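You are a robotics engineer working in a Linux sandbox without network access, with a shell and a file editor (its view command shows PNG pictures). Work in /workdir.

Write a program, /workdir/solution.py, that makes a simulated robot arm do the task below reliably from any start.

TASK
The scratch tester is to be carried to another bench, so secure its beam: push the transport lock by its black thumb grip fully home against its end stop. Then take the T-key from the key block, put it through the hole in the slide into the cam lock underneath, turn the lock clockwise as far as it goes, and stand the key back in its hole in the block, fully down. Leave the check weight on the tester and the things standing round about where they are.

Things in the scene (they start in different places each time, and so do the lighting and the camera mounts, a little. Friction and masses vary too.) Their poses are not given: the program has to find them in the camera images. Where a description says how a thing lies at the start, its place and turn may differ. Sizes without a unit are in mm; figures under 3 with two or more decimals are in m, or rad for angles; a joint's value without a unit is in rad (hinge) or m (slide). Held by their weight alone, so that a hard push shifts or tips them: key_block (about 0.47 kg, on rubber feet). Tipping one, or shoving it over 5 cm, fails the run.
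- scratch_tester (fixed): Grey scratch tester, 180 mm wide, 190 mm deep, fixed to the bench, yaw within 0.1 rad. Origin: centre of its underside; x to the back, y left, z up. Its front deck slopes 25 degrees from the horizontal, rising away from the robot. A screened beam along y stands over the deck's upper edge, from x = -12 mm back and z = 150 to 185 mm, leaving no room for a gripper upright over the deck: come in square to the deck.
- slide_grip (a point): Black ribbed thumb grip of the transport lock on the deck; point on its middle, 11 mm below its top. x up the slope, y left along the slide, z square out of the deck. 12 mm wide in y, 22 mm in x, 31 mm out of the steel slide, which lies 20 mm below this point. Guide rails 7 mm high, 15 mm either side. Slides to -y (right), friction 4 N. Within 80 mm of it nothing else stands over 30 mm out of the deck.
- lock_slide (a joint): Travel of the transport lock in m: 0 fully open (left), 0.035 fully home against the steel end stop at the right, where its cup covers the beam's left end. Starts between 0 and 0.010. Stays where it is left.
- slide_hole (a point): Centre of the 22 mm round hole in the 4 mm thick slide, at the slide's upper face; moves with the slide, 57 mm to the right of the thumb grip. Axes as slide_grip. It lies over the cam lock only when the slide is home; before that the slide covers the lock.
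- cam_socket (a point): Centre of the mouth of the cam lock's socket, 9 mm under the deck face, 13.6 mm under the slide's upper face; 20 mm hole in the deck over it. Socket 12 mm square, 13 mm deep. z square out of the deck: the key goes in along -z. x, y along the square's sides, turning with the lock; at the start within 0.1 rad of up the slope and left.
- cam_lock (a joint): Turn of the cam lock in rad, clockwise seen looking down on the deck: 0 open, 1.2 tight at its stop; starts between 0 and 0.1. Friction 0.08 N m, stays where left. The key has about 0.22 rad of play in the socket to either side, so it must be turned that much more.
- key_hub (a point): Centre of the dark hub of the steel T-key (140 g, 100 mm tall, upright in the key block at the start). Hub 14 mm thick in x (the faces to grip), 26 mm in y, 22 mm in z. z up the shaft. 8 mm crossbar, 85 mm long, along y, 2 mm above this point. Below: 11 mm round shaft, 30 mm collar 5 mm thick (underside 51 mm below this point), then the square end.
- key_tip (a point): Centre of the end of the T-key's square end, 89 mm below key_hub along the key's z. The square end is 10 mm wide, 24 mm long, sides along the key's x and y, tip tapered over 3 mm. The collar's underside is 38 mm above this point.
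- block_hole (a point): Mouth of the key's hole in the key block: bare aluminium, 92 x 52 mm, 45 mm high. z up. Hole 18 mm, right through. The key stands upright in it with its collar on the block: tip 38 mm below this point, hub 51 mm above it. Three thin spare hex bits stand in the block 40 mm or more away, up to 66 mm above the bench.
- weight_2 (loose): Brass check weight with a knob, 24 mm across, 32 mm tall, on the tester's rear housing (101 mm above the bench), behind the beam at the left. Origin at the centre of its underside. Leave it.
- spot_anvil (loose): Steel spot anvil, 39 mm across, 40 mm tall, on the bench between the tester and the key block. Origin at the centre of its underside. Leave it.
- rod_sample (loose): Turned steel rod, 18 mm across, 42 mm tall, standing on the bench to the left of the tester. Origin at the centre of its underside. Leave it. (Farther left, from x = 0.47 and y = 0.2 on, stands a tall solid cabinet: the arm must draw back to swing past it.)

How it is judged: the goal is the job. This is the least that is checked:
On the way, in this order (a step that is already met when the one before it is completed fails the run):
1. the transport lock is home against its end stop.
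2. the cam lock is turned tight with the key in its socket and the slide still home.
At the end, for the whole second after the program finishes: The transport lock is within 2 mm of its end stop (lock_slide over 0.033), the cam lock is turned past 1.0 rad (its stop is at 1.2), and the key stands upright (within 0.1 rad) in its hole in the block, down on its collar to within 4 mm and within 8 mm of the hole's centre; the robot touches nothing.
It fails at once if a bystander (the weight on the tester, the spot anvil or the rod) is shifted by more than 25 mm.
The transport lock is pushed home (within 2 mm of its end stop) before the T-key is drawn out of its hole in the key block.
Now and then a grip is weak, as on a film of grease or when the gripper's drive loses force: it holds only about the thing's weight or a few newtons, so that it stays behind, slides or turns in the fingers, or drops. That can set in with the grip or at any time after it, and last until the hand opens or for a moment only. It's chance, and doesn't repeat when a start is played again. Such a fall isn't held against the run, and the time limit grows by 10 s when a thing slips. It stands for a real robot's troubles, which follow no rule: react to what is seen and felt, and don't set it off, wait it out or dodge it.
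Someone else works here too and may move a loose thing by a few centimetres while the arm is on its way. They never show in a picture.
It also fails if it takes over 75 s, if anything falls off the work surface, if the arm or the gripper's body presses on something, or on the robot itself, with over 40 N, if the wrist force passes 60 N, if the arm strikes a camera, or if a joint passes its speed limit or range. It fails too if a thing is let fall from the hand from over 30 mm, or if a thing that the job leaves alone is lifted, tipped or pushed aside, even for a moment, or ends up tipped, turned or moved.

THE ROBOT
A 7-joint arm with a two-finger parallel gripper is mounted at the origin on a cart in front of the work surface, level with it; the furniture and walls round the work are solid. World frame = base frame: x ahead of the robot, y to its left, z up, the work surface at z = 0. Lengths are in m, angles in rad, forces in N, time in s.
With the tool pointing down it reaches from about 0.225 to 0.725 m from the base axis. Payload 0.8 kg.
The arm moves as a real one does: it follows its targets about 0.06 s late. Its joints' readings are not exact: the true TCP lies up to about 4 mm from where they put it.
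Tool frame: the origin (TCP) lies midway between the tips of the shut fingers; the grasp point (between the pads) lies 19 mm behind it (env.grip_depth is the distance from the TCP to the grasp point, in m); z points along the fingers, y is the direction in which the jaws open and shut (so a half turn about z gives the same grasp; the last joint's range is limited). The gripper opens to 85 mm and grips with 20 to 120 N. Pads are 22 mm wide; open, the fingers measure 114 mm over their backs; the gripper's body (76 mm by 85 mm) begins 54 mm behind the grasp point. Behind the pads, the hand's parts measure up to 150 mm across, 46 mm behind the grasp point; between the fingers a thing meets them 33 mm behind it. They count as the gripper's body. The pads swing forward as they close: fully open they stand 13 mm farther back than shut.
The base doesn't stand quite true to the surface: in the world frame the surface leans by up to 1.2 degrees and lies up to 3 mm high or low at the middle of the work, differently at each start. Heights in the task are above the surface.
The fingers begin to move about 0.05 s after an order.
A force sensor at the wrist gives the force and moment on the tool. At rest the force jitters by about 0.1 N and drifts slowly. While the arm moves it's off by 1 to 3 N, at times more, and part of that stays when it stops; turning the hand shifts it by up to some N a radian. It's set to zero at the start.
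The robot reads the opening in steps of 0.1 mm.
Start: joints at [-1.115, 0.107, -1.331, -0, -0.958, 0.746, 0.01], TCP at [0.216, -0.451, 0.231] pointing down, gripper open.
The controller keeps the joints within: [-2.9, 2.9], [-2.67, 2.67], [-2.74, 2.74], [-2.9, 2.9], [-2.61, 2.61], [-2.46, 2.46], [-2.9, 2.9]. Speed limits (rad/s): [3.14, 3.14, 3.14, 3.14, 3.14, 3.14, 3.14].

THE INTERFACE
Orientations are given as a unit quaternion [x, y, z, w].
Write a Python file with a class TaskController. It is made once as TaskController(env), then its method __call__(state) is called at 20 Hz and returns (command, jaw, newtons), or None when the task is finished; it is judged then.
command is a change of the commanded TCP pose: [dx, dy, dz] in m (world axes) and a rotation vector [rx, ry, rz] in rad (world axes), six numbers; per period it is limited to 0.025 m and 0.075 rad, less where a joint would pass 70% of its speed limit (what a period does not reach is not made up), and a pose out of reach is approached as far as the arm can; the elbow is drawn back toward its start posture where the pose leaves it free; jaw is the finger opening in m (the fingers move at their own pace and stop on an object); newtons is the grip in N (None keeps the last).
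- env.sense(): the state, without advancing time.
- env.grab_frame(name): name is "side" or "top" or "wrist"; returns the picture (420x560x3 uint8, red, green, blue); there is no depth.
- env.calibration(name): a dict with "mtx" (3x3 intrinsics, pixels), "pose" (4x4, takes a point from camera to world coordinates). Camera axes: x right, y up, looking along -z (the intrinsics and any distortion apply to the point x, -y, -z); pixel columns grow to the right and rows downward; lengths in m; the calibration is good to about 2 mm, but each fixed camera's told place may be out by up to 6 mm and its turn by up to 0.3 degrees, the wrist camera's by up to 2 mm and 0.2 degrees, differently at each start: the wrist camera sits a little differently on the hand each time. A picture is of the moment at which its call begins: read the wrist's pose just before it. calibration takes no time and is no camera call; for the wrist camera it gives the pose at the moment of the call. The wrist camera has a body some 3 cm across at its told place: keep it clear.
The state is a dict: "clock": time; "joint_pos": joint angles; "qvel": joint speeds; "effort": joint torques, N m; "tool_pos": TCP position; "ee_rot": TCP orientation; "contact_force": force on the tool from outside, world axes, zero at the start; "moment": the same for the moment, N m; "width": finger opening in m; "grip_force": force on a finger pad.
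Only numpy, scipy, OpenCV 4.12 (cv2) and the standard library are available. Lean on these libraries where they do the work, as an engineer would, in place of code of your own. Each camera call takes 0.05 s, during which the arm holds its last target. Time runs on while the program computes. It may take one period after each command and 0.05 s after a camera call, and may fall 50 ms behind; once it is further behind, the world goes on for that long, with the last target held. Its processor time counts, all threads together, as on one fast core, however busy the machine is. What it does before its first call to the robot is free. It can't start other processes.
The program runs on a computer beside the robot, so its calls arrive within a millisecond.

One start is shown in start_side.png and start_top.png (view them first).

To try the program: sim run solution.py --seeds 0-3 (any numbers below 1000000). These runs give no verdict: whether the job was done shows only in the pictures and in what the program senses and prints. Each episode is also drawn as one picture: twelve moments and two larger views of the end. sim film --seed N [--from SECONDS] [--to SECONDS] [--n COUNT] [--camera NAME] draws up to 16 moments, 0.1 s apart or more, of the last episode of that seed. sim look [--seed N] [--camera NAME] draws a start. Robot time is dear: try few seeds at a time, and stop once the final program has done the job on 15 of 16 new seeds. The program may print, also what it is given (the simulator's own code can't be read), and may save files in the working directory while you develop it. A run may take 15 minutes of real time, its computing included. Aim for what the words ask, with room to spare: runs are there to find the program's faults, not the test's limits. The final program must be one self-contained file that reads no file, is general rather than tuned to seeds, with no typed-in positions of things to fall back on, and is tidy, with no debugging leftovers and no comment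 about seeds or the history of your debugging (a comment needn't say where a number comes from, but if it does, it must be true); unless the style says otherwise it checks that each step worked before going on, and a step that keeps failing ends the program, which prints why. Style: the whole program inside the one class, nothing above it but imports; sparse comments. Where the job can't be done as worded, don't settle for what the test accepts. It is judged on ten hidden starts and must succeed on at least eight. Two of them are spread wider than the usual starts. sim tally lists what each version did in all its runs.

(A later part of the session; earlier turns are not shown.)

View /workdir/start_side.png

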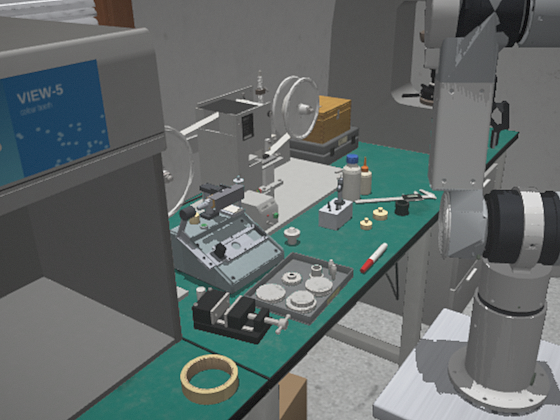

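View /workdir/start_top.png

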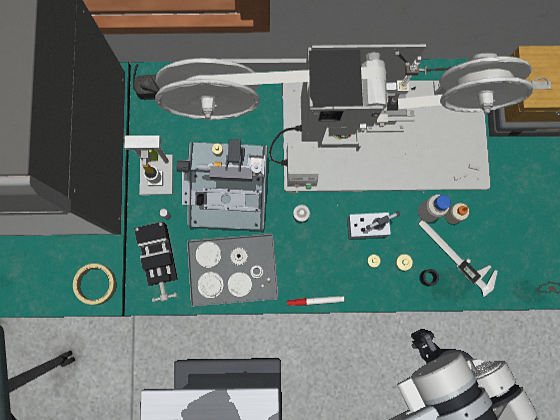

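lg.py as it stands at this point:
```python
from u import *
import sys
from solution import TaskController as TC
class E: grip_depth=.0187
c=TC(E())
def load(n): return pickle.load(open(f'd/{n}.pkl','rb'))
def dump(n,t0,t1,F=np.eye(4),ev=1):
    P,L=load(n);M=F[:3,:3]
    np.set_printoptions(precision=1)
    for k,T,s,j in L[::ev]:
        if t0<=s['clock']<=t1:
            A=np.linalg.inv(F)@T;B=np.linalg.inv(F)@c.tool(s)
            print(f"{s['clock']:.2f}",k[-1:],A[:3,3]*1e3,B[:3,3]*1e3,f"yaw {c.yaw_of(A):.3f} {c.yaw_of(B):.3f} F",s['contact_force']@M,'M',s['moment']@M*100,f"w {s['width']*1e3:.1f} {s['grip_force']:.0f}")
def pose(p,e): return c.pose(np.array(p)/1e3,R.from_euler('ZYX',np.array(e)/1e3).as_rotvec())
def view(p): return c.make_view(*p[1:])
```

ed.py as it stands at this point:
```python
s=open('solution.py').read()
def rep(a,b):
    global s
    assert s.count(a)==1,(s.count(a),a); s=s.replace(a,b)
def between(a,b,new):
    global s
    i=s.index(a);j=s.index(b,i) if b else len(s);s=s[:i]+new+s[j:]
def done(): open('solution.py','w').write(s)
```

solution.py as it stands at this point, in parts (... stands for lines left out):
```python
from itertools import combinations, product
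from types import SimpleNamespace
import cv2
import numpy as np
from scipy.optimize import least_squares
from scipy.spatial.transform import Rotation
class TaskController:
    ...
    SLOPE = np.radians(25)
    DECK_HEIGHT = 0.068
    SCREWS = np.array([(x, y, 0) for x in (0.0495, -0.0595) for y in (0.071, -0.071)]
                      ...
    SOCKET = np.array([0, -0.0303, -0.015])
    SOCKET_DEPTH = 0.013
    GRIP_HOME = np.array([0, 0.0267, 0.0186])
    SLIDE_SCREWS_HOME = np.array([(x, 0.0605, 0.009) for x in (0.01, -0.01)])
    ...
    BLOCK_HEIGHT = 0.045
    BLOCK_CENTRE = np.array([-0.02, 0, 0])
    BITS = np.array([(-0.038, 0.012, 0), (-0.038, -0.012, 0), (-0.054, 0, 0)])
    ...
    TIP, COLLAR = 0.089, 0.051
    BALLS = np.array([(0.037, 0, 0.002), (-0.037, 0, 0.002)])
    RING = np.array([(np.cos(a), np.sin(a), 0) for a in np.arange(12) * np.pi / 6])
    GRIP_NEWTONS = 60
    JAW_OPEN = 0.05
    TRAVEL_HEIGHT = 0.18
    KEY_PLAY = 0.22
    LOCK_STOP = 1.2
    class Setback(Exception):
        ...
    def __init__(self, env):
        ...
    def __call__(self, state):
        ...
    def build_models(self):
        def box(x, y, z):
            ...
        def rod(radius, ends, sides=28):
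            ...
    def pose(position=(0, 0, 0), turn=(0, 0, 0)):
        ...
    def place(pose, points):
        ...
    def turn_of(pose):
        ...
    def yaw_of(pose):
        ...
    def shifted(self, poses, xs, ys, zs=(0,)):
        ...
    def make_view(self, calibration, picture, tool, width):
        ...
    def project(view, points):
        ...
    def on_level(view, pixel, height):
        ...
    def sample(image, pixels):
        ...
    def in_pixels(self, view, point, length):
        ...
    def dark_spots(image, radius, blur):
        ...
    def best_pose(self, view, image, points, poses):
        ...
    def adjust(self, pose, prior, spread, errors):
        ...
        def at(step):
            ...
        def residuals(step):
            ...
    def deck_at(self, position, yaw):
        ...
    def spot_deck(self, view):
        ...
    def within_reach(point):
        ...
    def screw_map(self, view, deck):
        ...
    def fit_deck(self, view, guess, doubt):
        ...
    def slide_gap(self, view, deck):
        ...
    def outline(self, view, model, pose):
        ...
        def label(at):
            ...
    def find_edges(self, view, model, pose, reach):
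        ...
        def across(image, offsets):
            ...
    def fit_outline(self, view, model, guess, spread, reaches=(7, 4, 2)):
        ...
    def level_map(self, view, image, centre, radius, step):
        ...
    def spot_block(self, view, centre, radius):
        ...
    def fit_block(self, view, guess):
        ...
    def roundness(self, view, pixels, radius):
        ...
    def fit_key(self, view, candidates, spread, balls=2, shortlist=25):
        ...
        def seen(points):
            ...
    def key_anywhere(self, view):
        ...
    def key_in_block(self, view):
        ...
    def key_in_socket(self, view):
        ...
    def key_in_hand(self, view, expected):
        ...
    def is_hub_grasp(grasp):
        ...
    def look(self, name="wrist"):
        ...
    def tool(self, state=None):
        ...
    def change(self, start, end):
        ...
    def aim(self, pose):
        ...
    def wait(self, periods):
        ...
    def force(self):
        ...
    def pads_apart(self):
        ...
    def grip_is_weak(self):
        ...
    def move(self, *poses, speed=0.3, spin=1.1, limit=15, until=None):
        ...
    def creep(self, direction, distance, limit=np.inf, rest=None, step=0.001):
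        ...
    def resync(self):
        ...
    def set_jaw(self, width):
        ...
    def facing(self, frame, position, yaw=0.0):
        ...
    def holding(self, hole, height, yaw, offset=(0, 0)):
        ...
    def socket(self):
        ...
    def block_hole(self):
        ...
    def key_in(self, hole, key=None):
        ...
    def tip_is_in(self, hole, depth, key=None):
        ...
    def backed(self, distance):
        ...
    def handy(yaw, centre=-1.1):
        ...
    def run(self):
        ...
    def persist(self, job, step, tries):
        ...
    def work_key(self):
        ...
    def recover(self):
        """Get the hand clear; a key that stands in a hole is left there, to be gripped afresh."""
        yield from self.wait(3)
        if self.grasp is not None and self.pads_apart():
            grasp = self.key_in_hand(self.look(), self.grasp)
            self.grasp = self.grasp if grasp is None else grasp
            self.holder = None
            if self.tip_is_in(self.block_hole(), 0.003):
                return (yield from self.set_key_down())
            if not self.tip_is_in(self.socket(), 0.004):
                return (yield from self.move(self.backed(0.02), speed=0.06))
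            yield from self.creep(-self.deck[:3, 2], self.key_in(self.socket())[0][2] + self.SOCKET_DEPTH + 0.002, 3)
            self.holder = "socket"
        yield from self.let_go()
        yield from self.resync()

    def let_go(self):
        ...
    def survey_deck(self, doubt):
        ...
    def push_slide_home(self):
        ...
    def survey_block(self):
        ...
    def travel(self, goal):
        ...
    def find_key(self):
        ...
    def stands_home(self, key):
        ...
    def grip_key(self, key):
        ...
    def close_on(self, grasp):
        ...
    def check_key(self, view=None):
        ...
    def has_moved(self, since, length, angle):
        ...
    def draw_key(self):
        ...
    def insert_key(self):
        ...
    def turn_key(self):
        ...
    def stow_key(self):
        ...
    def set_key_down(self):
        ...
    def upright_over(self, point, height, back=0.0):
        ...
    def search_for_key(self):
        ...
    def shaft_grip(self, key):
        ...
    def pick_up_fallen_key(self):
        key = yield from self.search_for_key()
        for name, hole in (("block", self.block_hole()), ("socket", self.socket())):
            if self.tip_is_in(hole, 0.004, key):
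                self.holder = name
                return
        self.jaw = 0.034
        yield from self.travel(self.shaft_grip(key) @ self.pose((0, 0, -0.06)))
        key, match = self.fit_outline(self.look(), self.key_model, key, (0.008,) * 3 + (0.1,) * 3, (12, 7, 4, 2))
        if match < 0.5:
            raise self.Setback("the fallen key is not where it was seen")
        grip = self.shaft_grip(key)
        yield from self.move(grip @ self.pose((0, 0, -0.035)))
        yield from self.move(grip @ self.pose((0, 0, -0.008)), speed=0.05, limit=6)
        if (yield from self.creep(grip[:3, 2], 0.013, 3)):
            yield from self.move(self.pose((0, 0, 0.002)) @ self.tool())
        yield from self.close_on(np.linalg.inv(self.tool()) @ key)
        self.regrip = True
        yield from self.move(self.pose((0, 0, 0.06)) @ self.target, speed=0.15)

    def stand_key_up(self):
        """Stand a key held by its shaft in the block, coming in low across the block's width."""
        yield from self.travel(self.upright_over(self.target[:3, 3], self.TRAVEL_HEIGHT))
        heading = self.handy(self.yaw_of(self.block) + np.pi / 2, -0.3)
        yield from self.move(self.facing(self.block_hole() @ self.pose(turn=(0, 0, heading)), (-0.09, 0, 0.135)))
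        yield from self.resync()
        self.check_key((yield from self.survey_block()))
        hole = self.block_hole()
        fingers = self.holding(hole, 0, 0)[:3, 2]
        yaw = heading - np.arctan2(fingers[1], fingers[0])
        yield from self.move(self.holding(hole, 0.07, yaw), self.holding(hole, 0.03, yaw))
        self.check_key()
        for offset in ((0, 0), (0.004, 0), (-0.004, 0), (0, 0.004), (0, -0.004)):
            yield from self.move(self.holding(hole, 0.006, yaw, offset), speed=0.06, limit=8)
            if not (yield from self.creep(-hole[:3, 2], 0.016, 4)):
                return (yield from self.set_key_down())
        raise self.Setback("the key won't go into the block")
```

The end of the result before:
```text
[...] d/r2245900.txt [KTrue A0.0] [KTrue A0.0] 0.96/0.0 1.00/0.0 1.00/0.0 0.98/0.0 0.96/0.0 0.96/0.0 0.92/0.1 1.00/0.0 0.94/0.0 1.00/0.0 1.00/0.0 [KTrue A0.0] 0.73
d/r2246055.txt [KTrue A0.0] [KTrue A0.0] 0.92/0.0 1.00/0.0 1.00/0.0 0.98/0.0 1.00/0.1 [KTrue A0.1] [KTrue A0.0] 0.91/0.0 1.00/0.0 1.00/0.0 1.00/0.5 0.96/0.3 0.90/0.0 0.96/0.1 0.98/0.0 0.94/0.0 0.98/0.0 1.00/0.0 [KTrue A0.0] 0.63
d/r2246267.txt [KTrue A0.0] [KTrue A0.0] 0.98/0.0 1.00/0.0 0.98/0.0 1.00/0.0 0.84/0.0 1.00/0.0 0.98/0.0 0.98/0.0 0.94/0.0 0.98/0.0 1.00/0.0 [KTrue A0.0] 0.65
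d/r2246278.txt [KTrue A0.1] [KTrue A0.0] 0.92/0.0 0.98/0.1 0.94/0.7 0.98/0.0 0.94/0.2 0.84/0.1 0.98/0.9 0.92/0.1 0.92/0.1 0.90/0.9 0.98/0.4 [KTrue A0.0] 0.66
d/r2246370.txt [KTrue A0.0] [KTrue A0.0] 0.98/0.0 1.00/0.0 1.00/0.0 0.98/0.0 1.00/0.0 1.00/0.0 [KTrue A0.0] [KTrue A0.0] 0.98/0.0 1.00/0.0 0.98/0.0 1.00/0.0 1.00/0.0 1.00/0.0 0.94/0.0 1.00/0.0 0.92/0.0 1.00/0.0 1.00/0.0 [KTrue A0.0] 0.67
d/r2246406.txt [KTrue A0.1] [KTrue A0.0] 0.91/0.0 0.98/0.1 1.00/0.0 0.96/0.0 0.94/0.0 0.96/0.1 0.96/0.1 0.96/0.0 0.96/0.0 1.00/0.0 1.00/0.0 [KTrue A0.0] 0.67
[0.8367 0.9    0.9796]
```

```bash
cd /workdir; cat > fault.py <<'E'

_Dev = TaskController
class TaskController(_Dev):
    fired=False; left=0; n=0; fake=False
    def grip_is_weak(s):
        if FAULT=='socket' and s.locked and not s.fired: s.fired=True; return True
        if FAULT=='socket0' and False: return True
        return super().grip_is_weak()
    def turn_key(s):
        if FAULT=='socket0' and not s.fired: s.fired=True; raise s.Setback('injected')
        yield from super().turn_key()
    def __call__(s, st):
        r=super().__call__(st)
        if r is None or FAULT.startswith('socket'): return r
        stage,n,w,ticks=FAULT.split(',')
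        if stage in s.stack() and not s.fired:
            s.n+=1
            if s.n>=int(n): s.fired=True; s.left=int(ticks); print('inject',round(st['clock'],2),st['tool_pos']*1e3)
        if s.left: s.left-=1; return r[0],float(w),r[2]
        return r
    def key_anywhere(s,v):
        r=super().key_anywhere(v); print('anywhere',round(s.state['clock'],1),s.fmt(r),round(s.q,2)); return r
E
cat > inj.sh <<'E'
#!/bin/bash
(cat solution.py devtail.py; echo "FAULT='$1'"; cat fault.py) > inj_$2.py; sim run inj_$2.py --seeds $2
E
chmod +x inj.sh; ./inj.sh socket 12; ./inj.sh insert_key,14,0.02,6 13
```

```text
seed 12: ran (44.36 s, 1.01 s of it while the program computed)
  peaks (forces smoothed over 0.04 s; joint_speed as a share of its limit): {'wrist_N': 13.96, 'joint_speed': 0.32}
  printed:
    insert [  0.1   0.1 -12.3]
    stop at -1.581 [ -1.7   0.3 -12.4]
    Setback at 27.2 s: the grip is not sound enough to lift the key
    final [-257.4   -8.4   65.2] [ 623.4 -236.5  657.9]
    final [ 0.7  0.8 49.7] [-2.1  1.9  7.3]
    Done: the slide is home, the cam lock is tight and the key is back in its block.
    d/r2249184 end 42.9 {'deck': 1.0, 'gap': 0.0, 'block': 0.72, 'key': 0.94, 'hand': 0.94, 'seated': 1.0}
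seed 12 drawn, picture: /workdir/pics/film_18_12.png
1 run
seed 13: ran (66.49 s, 1.59 s of it while the program computed)
  peaks (forces smoothed over 0.04 s; joint_speed as a share of its limit): {'wrist_N': 14.91, 'joint_speed': 0.7}
  printed:
    inject 17.35 [ 440.7 -362.7  181.8]
    Setback at 17.9 s: the key has slipped from the fingers
    anywhere 21.1 [ 537.9 -329.6   24.3] [1181.2   26.7 1321.7] 0.96
    insert [ -0.5   1.  -12. ]
    stop at -1.605 [ -3.3   2.  -12.3]
    final [ 1.5  0.7 49.7] [109.7   6.3  -8.6]
    Done: the slide is home, the cam lock is tight and the key is back in its block.
    d/r2249856 end 65.0 {'deck': 1.0, 'gap': 0.2, 'block': 0.73, 'key': 0.91, 'hand': 0.91, 'seated': 0.86}
    weak 2 [(17.75, 0, 14.0), (17.8, 0, 6.7)] [(17.75, 0, 14.0), (17.8, 0, 6.7)]
seed 13 drawn, picture: /workdir/pics/film_19_13.png
1 run
```

```bash
cd /workdir; cat d/r2249856.txt | head -40; sim film --seed 13 --from 17.3 --to 42 --n 16; python3 -c "
from lg import *
P,L=load('r2249856')
np.set_printoptions(precision=2)
for k,T,s,j in L[::10]:
  if 17<s['clock']<48: print(round(s['clock'],1),k[3:],s['joint_pos'],abs(s['qvel']).max().round(2),(c.change(T,c.tool(s))*[1e3,1e3,1e3,1,1,1]),np.linalg.norm(s['contact_force']).round(1))
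save('z.png',np.vstack([np.hstack([p[2] for p in P[i:i+3]]) for i in (8,11)]),1.1)
"
```

View /workdir/z.png

```text
3.1 #1 deck [618.4 -54.7  65.1] [ -62.9 -437.3    3. ]
3.1 #1 gap 28.8
9.4 #2 deck [618.1 -54.7  65.3] [ -62.1 -441.9    1.3]
9.4 #2 gap 0.2
11.9 #3 block [ 425.1 -389.4   44.1] [-1756.      0.4     1. ] 0.96
11.9 #3 key [ 426.1 -389.9   94.5] [-1500.9    10.4   -15. ] 0.99
13.0 #4 block [ 425.4 -389.8   43.8] [-1751.1     0.3   -13.5] 0.93
13.0 #4 key [ 426.3 -389.9   94.2] [-1500.3     7.8   -17.1] 1.0
14.4 #5 hand [-0.2 -0.5  0.1] [-0.4  1.7 -1.8] 0.99 50.0 0
15.2 #6 hand [-0.2 -1.8  0.4] [ 0.2  4.3 -2. ] 0.98 13.1 59
16.6 #7 hand [-0.2 -1.8  0.4] [ 1.   5.1 -2.3] 0.98 13.1 59
21.1 #8 key [ 537.9 -329.6   24.3] [1181.2   26.7 1321.7] 0.96
21.1 #8 tip [ 32.4  92.5 -41.4] 1.181
21.1 #8 tip [-157.9 -221.8   20.4] 1.284
26.8 #10 hand [27.1 -1.8  1.5] [1570.6   -1.  1150.9] 0.98 8.5 59
30.8 #11 block [ 427.5 -392.5   46.2] [-1752.      0.7    -1.5] 1.0
30.8 #11 hand [25.4 -1.6  4.5] [1580.4    1.   948. ] 0.93 8.4 61
32.6 #12 hand [25.4 -1.6  4.5] [1579.1   -0.5  953.3] 0.99 8.4 61
36.1 #13 hand [25.6 -1.6  4.3] [1578.4   -1.   962.8] 0.98 8.4 62
36.1 #13 seated 0.8571428571428571
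36.1 #13 tip [  1.6  -0.2 -40.7] 1.391
40.5 #14 block [ 425.  -388.2   44.5] [-1754.4     2.2    -3.3] 0.96
40.5 #14 key [ 427.9 -390.4   94.3] [-1749.2     5.3   -15.8] 0.99
41.5 #15 block [ 425.2 -388.3   44.5] [-1755.7     2.4    -4.3] 0.96
41.5 #15 key [ 428.1 -390.    94.3] [1394.3   -5.7   17.1] 0.91
42.9 #16 hand [0.3 1.3 1.5] [-27.2  12.6 -19.8] 0.93 50.0 0
43.7 #17 hand [ 0.7 -1.   2.7] [-22.7  20.3 -24.9] 1.0 13.2 59
45.2 #18 hand [ 0.8 -1.   3.1] [-20.5  18.7 -25.1] 0.91 13.2 58
47.9 #19 deck [618.5 -54.9  65.4] [ -63.2 -442.7    2.3]
47.9 #19 hand [ 0.9 -0.8  3.6] [-21.2  17.4 -22.9] 0.98 13.2 58
48.8 #20 hand [ 0.9 -0.8  3.5] [-20.   17.9 -23.4] 0.98 13.2 58
50.9 #21 hand [ 0.9 -1.   3.2] [-19.4  21.3 -22.3] 0.91 13.2 60
50.9 #21 tip [ -0.5   1.  -12. ] -0.013
54.5 #22 hand [ 0.8 -1.1  2.7] [-15.    9.  -26.5] 0.96 13.2 59
54.5 #22 tip [ -3.3   2.  -12.3] -1.605
57.1 #23 hand [ 1.  -1.   3.6] [-15.7  16.2 -25.8] 0.96 13.2 59
59.2 #24 block [ 425.2 -388.3   46.3] [-1749.5     0.1    -2.9] 0.73
59.2 #24 hand [ 0.9 -1.   3.5] [-16.2  18.5 -22.9] 0.91 13.2 59
60.1 #25 block [ 425.2 -388.2   45.3] [-1751.7     0.4    -4.9] 0.91
60.1 #25 hand [ 0.8 -1.1  2.9] [-14.5  19.5 -22.8] 0.93 13.2 59
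picture: /workdir/pics/part_0_13.png
17.4 ['insert_key', 'travel', 'move'] [-0.66  0.27 -1.27 -0.01 -0.85  0.7   0.67] 0.56 [ -6.87 -23.84   3.76   0.02   0.02  -0.1 ] 1.9
17.9 ['wait'] [-0.45  0.02 -1.55 -0.   -0.86  0.49  0.38] 0.34 [-0.38 -1.21  6.18  0.   -0.   -0.01] 1.0
18.4 ['let_go', 'set_jaw'] [-0.45  0.01 -1.55 -0.   -0.86  0.48  0.37] 0.02 [ 0.26 -1.08  1.56 -0.   -0.   -0.  ] 0.5
18.9 ['let_go', 'move'] [-0.44  0.01 -1.55 -0.   -0.86  0.49  0.37] 0.08 [  0.9   -0.63 -10.43   0.     0.    -0.  ] 0.7
19.4 ['let_go', 'move'] [-0.44 -0.04 -1.49 -0.   -0.9   0.56  0.37] 0.08 [ 1.71 -0.64 -2.71 -0.   -0.    0.  ] 1.1
19.9 ['resync'] [-0.44 -0.04 -1.48 -0.   -0.91  0.56  0.37] 0.0 [ 0.12  0.13 -0.32 -0.    0.    0.  ] 0.7
20.4 ['pick_up_fallen_key', 'search_for_key', 'travel', 'move'] [-0.45 -0.03 -1.47  0.01 -0.92  0.59  0.3 ] 0.54 [ 7.21 -2.8   8.05 -0.01 -0.04 -0.06] 1.3
20.9 ['pick_up_fallen_key', 'search_for_key', 'travel', 'move'] [-0.45  0.08 -1.4   0.   -0.95  0.7   0.02] 0.17 [ 2.21 -0.25  0.87 -0.   -0.01 -0.01] 0.7
22.0 ['pick_up_fallen_key', 'travel', 'move'] [-0.45  0.1  -1.39  0.   -0.96  0.71  0.01] 0.19 [-5.51  8.    2.26 -0.   -0.01 -0.  ] 0.9
22.5 ['pick_up_fallen_key', 'travel', 'move'] [-0.51  0.5  -0.99 -0.02 -0.85  0.94 -0.11] 1.03 [-11.67  16.12   9.99  -0.01  -0.02  -0.01] 1.3
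23.0 ['pick_up_fallen_key', 'travel', 'move'] [-0.53  0.71 -0.92 -0.03 -0.75  0.94 -0.15] 0.22 [-0.54  0.82 10.39  0.    0.    0.  ] 1.9
23.6 ['pick_up_fallen_key', 'move'] [-0.53  0.72 -0.94 -0.03 -0.74  0.91 -0.15] 0.04 [ 1.06 -0.78  3.46 -0.   -0.   -0.  ] 0.7
24.1 ['pick_up_fallen_key', 'move'] [-0.53  0.71 -1.01 -0.02 -0.73  0.86 -0.15] 0.06 [-0.49 -0.15  0.69  0.    0.   -0.  ] 1.4
24.6 ['pick_up_fallen_key', 'move'] [-0.53  0.71 -1.01 -0.02 -0.73  0.85 -0.15] 0.03 [ 1.41 -0.79  4.5  -0.   -0.   -0.  ] 0.8
25.1 ['pick_up_fallen_key', 'move'] [-0.53  0.72 -1.04 -0.02 -0.72  0.82 -0.15] 0.05 [ 0.44 -0.13  3.01  0.   -0.   -0.  ] 0.8
25.6 ['pick_up_fallen_key', 'creep'] [-0.53  0.73 -1.05 -0.02 -0.72  0.81 -0.15] 0.01 [ 0.78 -0.34  2.41 -0.   -0.   -0.  ] 0.6
26.1 ['pick_up_fallen_key', 'creep'] [-0.53  0.73 -1.06 -0.02 -0.72  0.79 -0.15] 0.03 [ 0.51 -0.18  2.35  0.   -0.   -0.  ] 0.3
26.6 ['pick_up_fallen_key', 'close_on'] [-0.53  0.74 -1.07 -0.02 -0.71  0.79 -0.15] 0.01 [ 0.08  0.02 -0.08  0.   -0.   -0.  ] 0.9
27.1 ['pick_up_fallen_key', 'move'] [-0.53  0.74 -1.07 -0.02 -0.72  0.79 -0.15] 0.05 [-0.75  0.53 -8.23  0.    0.   -0.  ] 1.6
27.6 ['pick_up_fallen_key', 'move'] [-0.53  0.68 -1.02 -0.02 -0.75  0.84 -0.15] 0.1 [ 0.9  -0.52 -4.47 -0.   -0.   -0.  ] 1.3
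28.1 ['stand_key_up', 'travel', 'move'] [-0.53  0.68 -1.02 -0.02 -0.76  0.86 -0.15] 0.02 [-0.17  0.12 -3.28  0.    0.    0.  ] 1.7
28.6 ['stand_key_up', 'travel', 'move'] [-0.54  0.5  -1.07 -0.01 -0.8   0.82 -0.05] 0.51 [  0.55  -0.99 -17.28   0.01   0.02   0.03] 1.3
29.1 ['stand_key_up', 'move'] [-0.55  0.43 -1.09  0.   -0.82  0.81  0.01] 0.01 [-0.14  0.34  0.39  0.    0.   -0.  ] 1.6
29.6 ['stand_key_up', 'move'] [-0.61  0.33 -1.2   0.   -0.85  0.76 -0.16] 0.86 [27.36  8.95  0.22  0.   -0.   -0.06] 1.3
30.1 ['stand_key_up', 'move'] [-0.81  0.14 -1.41 -0.   -0.92  0.67 -0.6 ] 0.47 [ 7.73  1.89  2.06 -0.   -0.   -0.02] 2.3
30.6 ['stand_key_up', 'resync'] [-0.83  0.13 -1.42  0.   -0.93  0.66 -0.65] 0.01 [ 0.19 -0.2   1.02 -0.   -0.   -0.  ] 1.4
31.2 ['stand_key_up', 'move'] [-0.85  0.09 -1.47  0.04 -0.92  0.61 -0.67] 0.41 [-7.16  2.44 -0.92  0.02  0.08  0.  ] 1.5
31.7 ['stand_key_up', 'move'] [-1.07 -0.12 -1.81  0.46 -0.83  0.31 -1.02] 1.24 [-12.3    3.14   1.13   0.02   0.11   0.01] 1.6
32.2 ['stand_key_up', 'move'] [-1.26 -0.09 -2.1   1.07 -0.74  0.19 -1.67] 0.72 [-3.38 -0.42  8.27 -0.    0.02  0.  ] 1.7
32.8 ['stand_key_up', 'move'] [-1.27 -0.06 -2.12  1.14 -0.73  0.19 -1.75] 0.01 [-0.38 -0.97  0.42 -0.    0.   -0.  ] 1.5
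33.3 ['stand_key_up', 'move'] [-1.27 -0.02 -2.14  1.17 -0.72  0.18 -1.81] 0.19 [-0.09  0.47  3.31  0.    0.    0.  ] 1.2
33.8 ['stand_key_up', 'creep'] [-1.27 -0.   -2.14  1.2  -0.71  0.18 -1.85] 0.0 [-0.07 -0.09  0.35 -0.    0.    0.  ] 1.7
34.3 ['stand_key_up', 'creep'] [-1.27  0.02 -2.15  1.22 -0.71  0.18 -1.88] 0.07 [-0.02  0.26  1.27  0.    0.    0.  ] 1.3
34.8 ['stand_key_up', 'set_key_down', 'creep'] [-1.27  0.05 -2.15  1.24 -0.7   0.17 -1.92] 0.09 [-0.05  0.15  1.71  0.    0.    0.  ] 1.7
35.3 ['stand_key_up', 'set_key_down', 'creep'] [-1.28  0.08 -2.16  1.27 -0.69  0.17 -1.96] 0.09 [-0.04  0.14  1.72  0.    0.    0.  ] 1.3
35.8 ['stand_key_up', 'set_key_down', 'creep'] [-1.28  0.11 -2.16  1.3  -0.68  0.17 -2.  ] 0.09 [-0.04  0.14  1.71  0.    0.    0.  ] 1.4
36.3 ['stand_key_up', 'set_key_down', 'let_go', 'set_jaw'] [-1.28  0.13 -2.16  1.32 -0.68  0.17 -2.03] 0.0 [ 0.18 -0.1   0.06  0.   -0.   -0.  ] 3.9
36.8 ['stand_key_up', 'set_key_down', 'let_go', 'move'] [-1.28  0.13 -2.16  1.31 -0.68  0.16 -2.02] 0.04 [ 1.42 -1.39 -3.96  0.    0.   -0.  ] 2.9
37.3 ['stand_key_up', 'set_key_down', 'let_go', 'move'] [-1.37 -0.   -2.21  1.21 -0.75  0.2  -1.96] 0.31 [ 7.58 -1.15 -4.89 -0.    0.    0.  ] 1.0
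37.8 ['find_key', 'travel', 'move'] [-1.41 -0.04 -2.22  1.18 -0.77  0.21 -1.94] 0.02 [ 0.19  0.71 -1.85  0.    0.    0.  ] 0.6
38.3 ['find_key', 'travel', 'move'] [-1.4  -0.18 -2.18  1.07 -0.83  0.21 -1.72] 1.1 [ -1.86   1.64 -19.46  -0.02  -0.01   0.04] 0.8
38.8 ['find_key', 'travel', 'move'] [-1.13 -0.32 -2.06  0.63 -0.87  0.04 -0.79] 2.2 [-4.46  4.87 -3.53 -0.05 -0.04  0.11] 0.3
39.3 ['find_key', 'travel', 'move'] [-0.8  -0.16 -1.79  0.11 -0.9   0.15  0.23] 1.58 [-6.49  4.92 -4.2  -0.06 -0.05  0.13] 1.6
39.8 ['find_key', 'travel', 'move'] [-0.7   0.16 -1.41 -0.01 -0.93  0.49  0.82] 0.86 [-6.19  4.39 -4.86 -0.06 -0.05  0.12] 0.7
40.3 ['find_key', 'travel', 'move', 'wait'] [-0.7   0.32 -1.21 -0.   -0.92  0.67  1.01] 0.04 [-2.54  2.38 -3.1  -0.01 -0.01  0.04] 1.2
41.0 ['find_key', 'move'] [-0.71  0.33 -1.23 -0.   -0.89  0.67  1.  ] 0.19 [ 0.5   4.9  16.17 -0.02 -0.03  0.04] 2.0
41.5 ['find_key', 'move', 'wait'] [-0.73  0.39 -1.25 -0.   -0.85  0.64  0.98] 0.02 [-0.63 -0.02 -1.16 -0.02 -0.02  0.04] 0.9
42.1 ['grip_key', 'move'] [-0.73  0.39 -1.27 -0.01 -0.84  0.63  0.98] 0.11 [-0.67 -0.29  8.9  -0.02 -0.02  0.04] 1.5
42.6 ['grip_key', 'move'] [-0.73  0.42 -1.32 -0.01 -0.8   0.58  0.98] 0.03 [-1.57  0.66 -0.05 -0.02 -0.02  0.04] 0.9
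43.2 ['grip_key', 'close_on', 'set_jaw'] [-0.73  0.42 -1.33 -0.01 -0.8   0.58  0.98] 0.01 [-1.06  0.41 -1.6  -0.02 -0.02  0.04] 0.8
43.7 ['grip_key', 'close_on'] [-0.73  0.42 -1.33 -0.01 -0.79  0.59  0.98] 0.01 [-1.31  0.39 -1.58 -0.02 -0.02  0.04] 1.0
44.2 ['draw_key', 'move'] [-0.73  0.41 -1.32 -0.01 -0.8   0.6   0.98] 0.09 [ -2.24   1.24 -10.23  -0.02  -0.02   0.04] 1.5
44.7 ['draw_key', 'move'] [-0.73  0.38 -1.27 -0.01 -0.82  0.66  0.98] 0.08 [-1.12  0.22 -5.59 -0.02 -0.02  0.04] 1.2
45.3 ['insert_key', 'travel', 'move'] [-0.73  0.38 -1.26 -0.01 -0.83  0.67  0.98] 0.0 [-1.64  0.67 -2.8  -0.02 -0.02  0.04] 1.4
45.8 ['insert_key', 'travel', 'move'] [-0.71  0.32 -1.24 -0.01 -0.85  0.7   0.94] 0.38 [ -5.48 -14.47  -6.43  -0.    -0.01  -0.04] 1.5
46.3 ['insert_key', 'travel', 'move'] [-0.55  0.09 -1.48 -0.   -0.87  0.53  0.63] 0.69 [ -8.11 -19.27   3.69   0.01  -0.    -0.07] 1.5
46.8 ['insert_key', 'travel', 'move'] [-0.38 -0.09 -1.68  0.03 -0.86  0.37  0.27] 0.77 [ -9.63 -18.5    3.79   0.02   0.    -0.07] 1.7
47.3 ['insert_key', 'travel', 'move'] [-0.25 -0.17 -1.79  0.11 -0.82  0.26 -0.14] 0.76 [ -7.19 -12.7   11.31   0.02  -0.    -0.03] 0.8
47.8 ['insert_key', 'travel', 'move', 'wait'] [-0.22 -0.14 -1.87  0.15 -0.77  0.19 -0.29] 0.03 [-1.75  1.16  0.51  0.   -0.02  0.04] 1.7
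```

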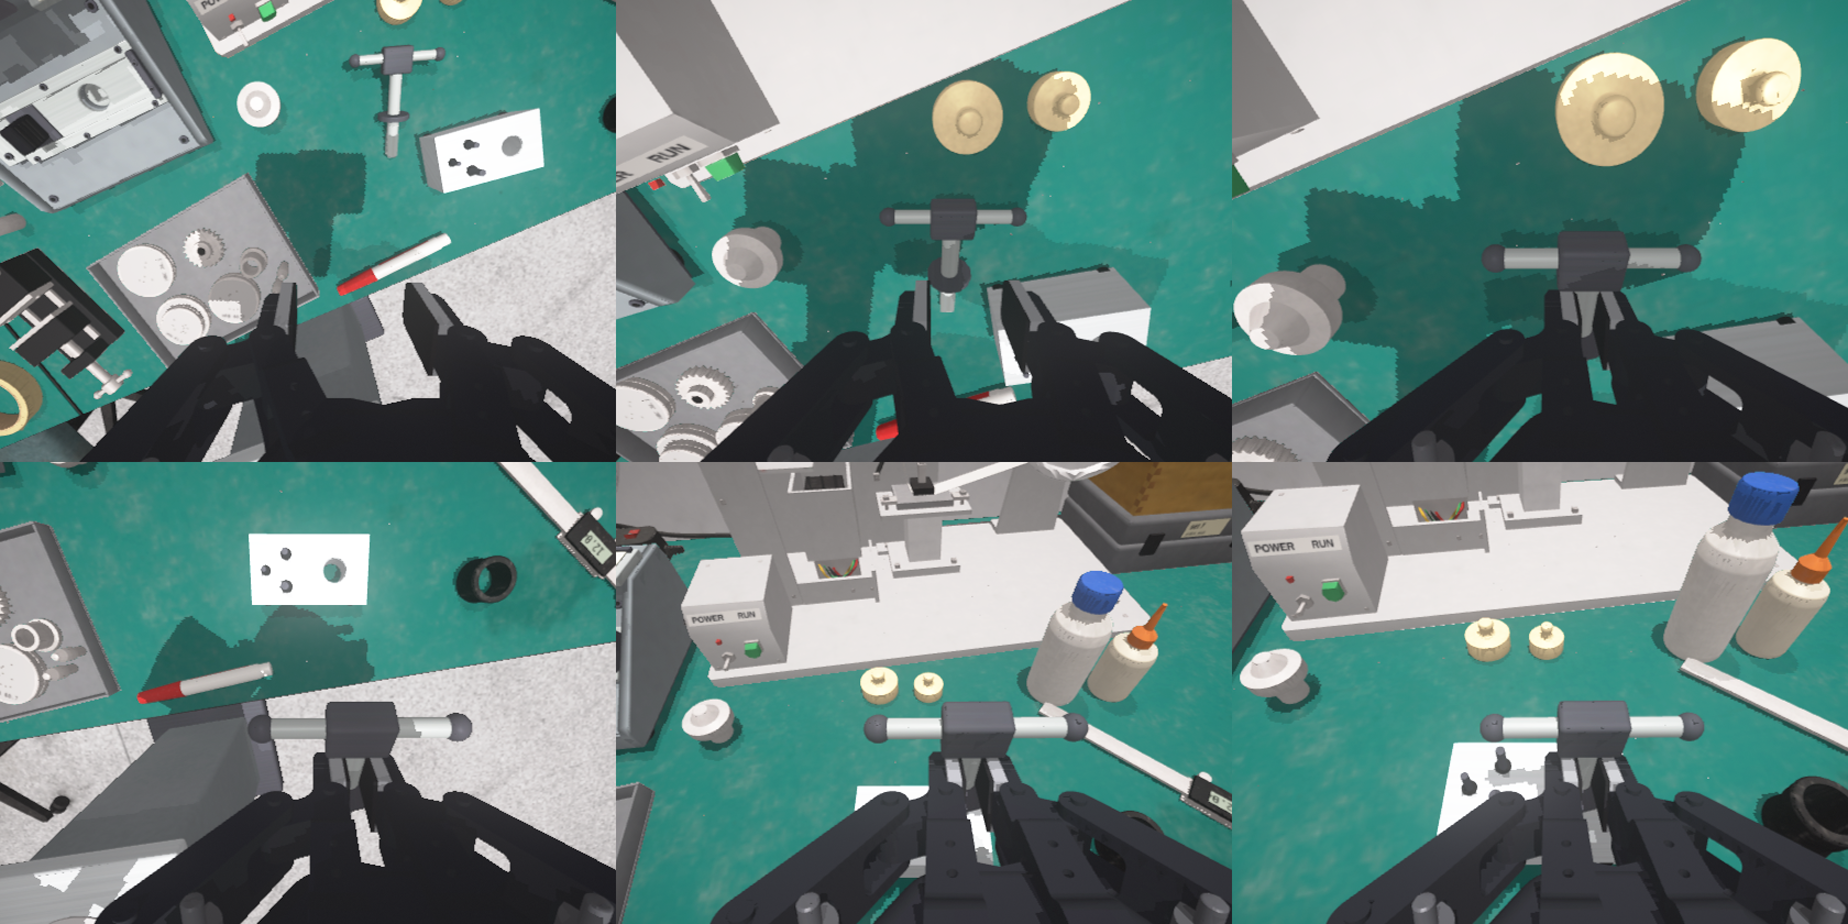

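```bash
cd /workdir; python3 - <<'E'
from ed import *
rep('''        yield from self.move(self.facing(self.block_hole() @ self.pose(turn=(0, 0, heading)), (-0.09, 0, 0.135)))
''','''        before_block = self.facing(self.block_hole() @ self.pose(turn=(0, 0, heading)), (-0.09, 0, 0.135))
        yield from self.move(before_block)
''')
rep('''self.holding(hole, 0.03, yaw))
        self.check_key()''','''self.holding(hole, 0.03, yaw), spin=0.8)
        self.check_key()''')
rep('''                return (yield from self.set_key_down())
        raise self.Setback("the key won't go into the block")
''','''                break
        else:
            raise self.Setback("the key won't go into the block")
        yield from self.set_key_down()
        yield from self.move(before_block, spin=0.8)
        yield from self.resync()
''')
rep('''        yield from self.travel(self.shaft_grip(key) @ self.pose((0, 0, -0.06)))
''','''        yield from self.travel(self.shaft_grip(key) @ self.pose((0, 0, -0.06)))
        yield from self.resync()
''')
done()
E
(./inj.sh insert_key,52,0.02,6 14 > o1 &  ./inj.sh stow_key,26,0.02,6 15 > o2 & ./inj.sh socket0 16 > o3 & ./inj.sh insert_key,36,0.0142,3 17 > o4; wait); cat o1 o2 o3 o4
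```

```text
seed 14: ran (31.57 s, 3.12 s of it while the program computed)
  peaks (forces smoothed over 0.04 s; joint_speed as a share of its limit): {'wrist_N': 13.64, 'joint_speed': 0.28}
  printed:
    inject 18.95 [554.9 -86.1 144. ]
    Setback at 19.4 s: the key has slipped from the fingers
    anywhere 22.9 None 0.4
    anywhere 24.9 None 0.46
    anywhere 27.0 None 0.51
    anywhere 29.5 None 0.42
    Stopped: the key has fallen and can't be found
    d/r2250582 end 29.5 {'deck': 1.0, 'gap': 0.2, 'block': 0.95, 'key': 0.4, 'hand': 0.95}
    weak 2 [(19.35, 0, 14.0), (19.4, 0, 6.7)] [(19.35, 0, 14.0), (19.4, 0, 6.7)]
seed 14 drawn, picture: /workdir/pics/film_23_14.png
1 run
seed 15: ran (59.43 s, 1.48 s of it while the program computed)
  peaks (forces smoothed over 0.04 s; joint_speed as a share of its limit): {'wrist_N': 14.4, 'joint_speed': 0.44}
  printed:
    insert [  0.4  -0.1 -13. ]
    stop at -1.611 [  0.5  -0.9 -12.7]
    inject 29.91 [ 461.2 -280.7  181.8]
    Setback at 30.4 s: the key has slipped from the fingers
    anywhere 33.9 [ 465.1 -418.7   20. ] [  49.2  262.3 1334.6] 0.92
    final [ 3.7  2.1 50. ] [-255.6   22.9   -5.8]
    Done: the slide is home, the cam lock is tight and the key is back in its block.
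    d/r2250895 end 57.9 {'deck': 1.0, 'gap': 0.2, 'block': 0.93, 'key': 0.92, 'hand': 0.9, 'seated': 0.78}
    weak 2 [(30.31, 0, 14.0), (30.36, 0, 6.7)] [(30.31, 0, 14.0), (30.36, 0, 6.7)]
seed 15 drawn, picture: /workdir/pics/film_20_15.png
1 run
seed 16: ran (44.28 s, 1.07 s of it while the program computed)
  peaks (forces smoothed over 0.04 s; joint_speed as a share of its limit): {'wrist_N': 15.36, 'joint_speed': 0.3}
  printed:
    insert [  0.5  -0.1 -11.5]
    Setback at 22.6 s: injected
    stop at -1.609 [ -0.2   1.4 -11.1]
    final [ 0.9  2.5 50.8] [ 1.9 -0.7 -4.2]
    Done: the slide is home, the cam lock is tight and the key is back in its block.
    d/r2250765 end 42.8 {'deck': 1.0, 'gap': 0.0, 'block': 0.73, 'key': 0.9, 'hand': 0.87, 'seated': 1.0}
seed 16 drawn, picture: /workdir/pics/film_21_16.png
1 run
seed 17: stopped at 75.00 s: out of time (75.0 s, 3.87 s of it while the program computed)
  peaks (forces smoothed over 0.04 s; joint_speed as a share of its limit): {'wrist_N': 13.54, 'joint_speed': 0.32}
  printed:
    inject 18.84 [ 526.7 -104.4  183.1]
    Setback at 19.1 s: the key has slipped from the fingers
    anywhere 22.5 [511.5  12.9  31.8] [-3080.5   208.6  1286.2] 0.95
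    Setback at 30.2 s: the fingers caught the key askew
    anywhere 34.6 [510.8  13.5  29.1] [-3085.8   195.5  1288.4] 0.93
    Setback at 41.8 s: the fingers caught the key askew
    anywhere 46.1 [510.8  13.6  28.9] [-3082.2   188.5  1293.8] 0.95
    Setback at 53.3 s: the fingers caught the key askew
    anywhere 57.6 [510.8  13.7  28.9] [-3081.8   189.3  1293.4] 0.96
    Setback at 64.8 s: the fingers caught the key askew
    anywhere 69.1 None 0.49
    anywhere 71.2 [512.2  13.3  29.7] [-3082.2   205.6  1269.8] 0.97
seed 17 drawn, picture: /workdir/pics/film_22_17.png
1 run
```

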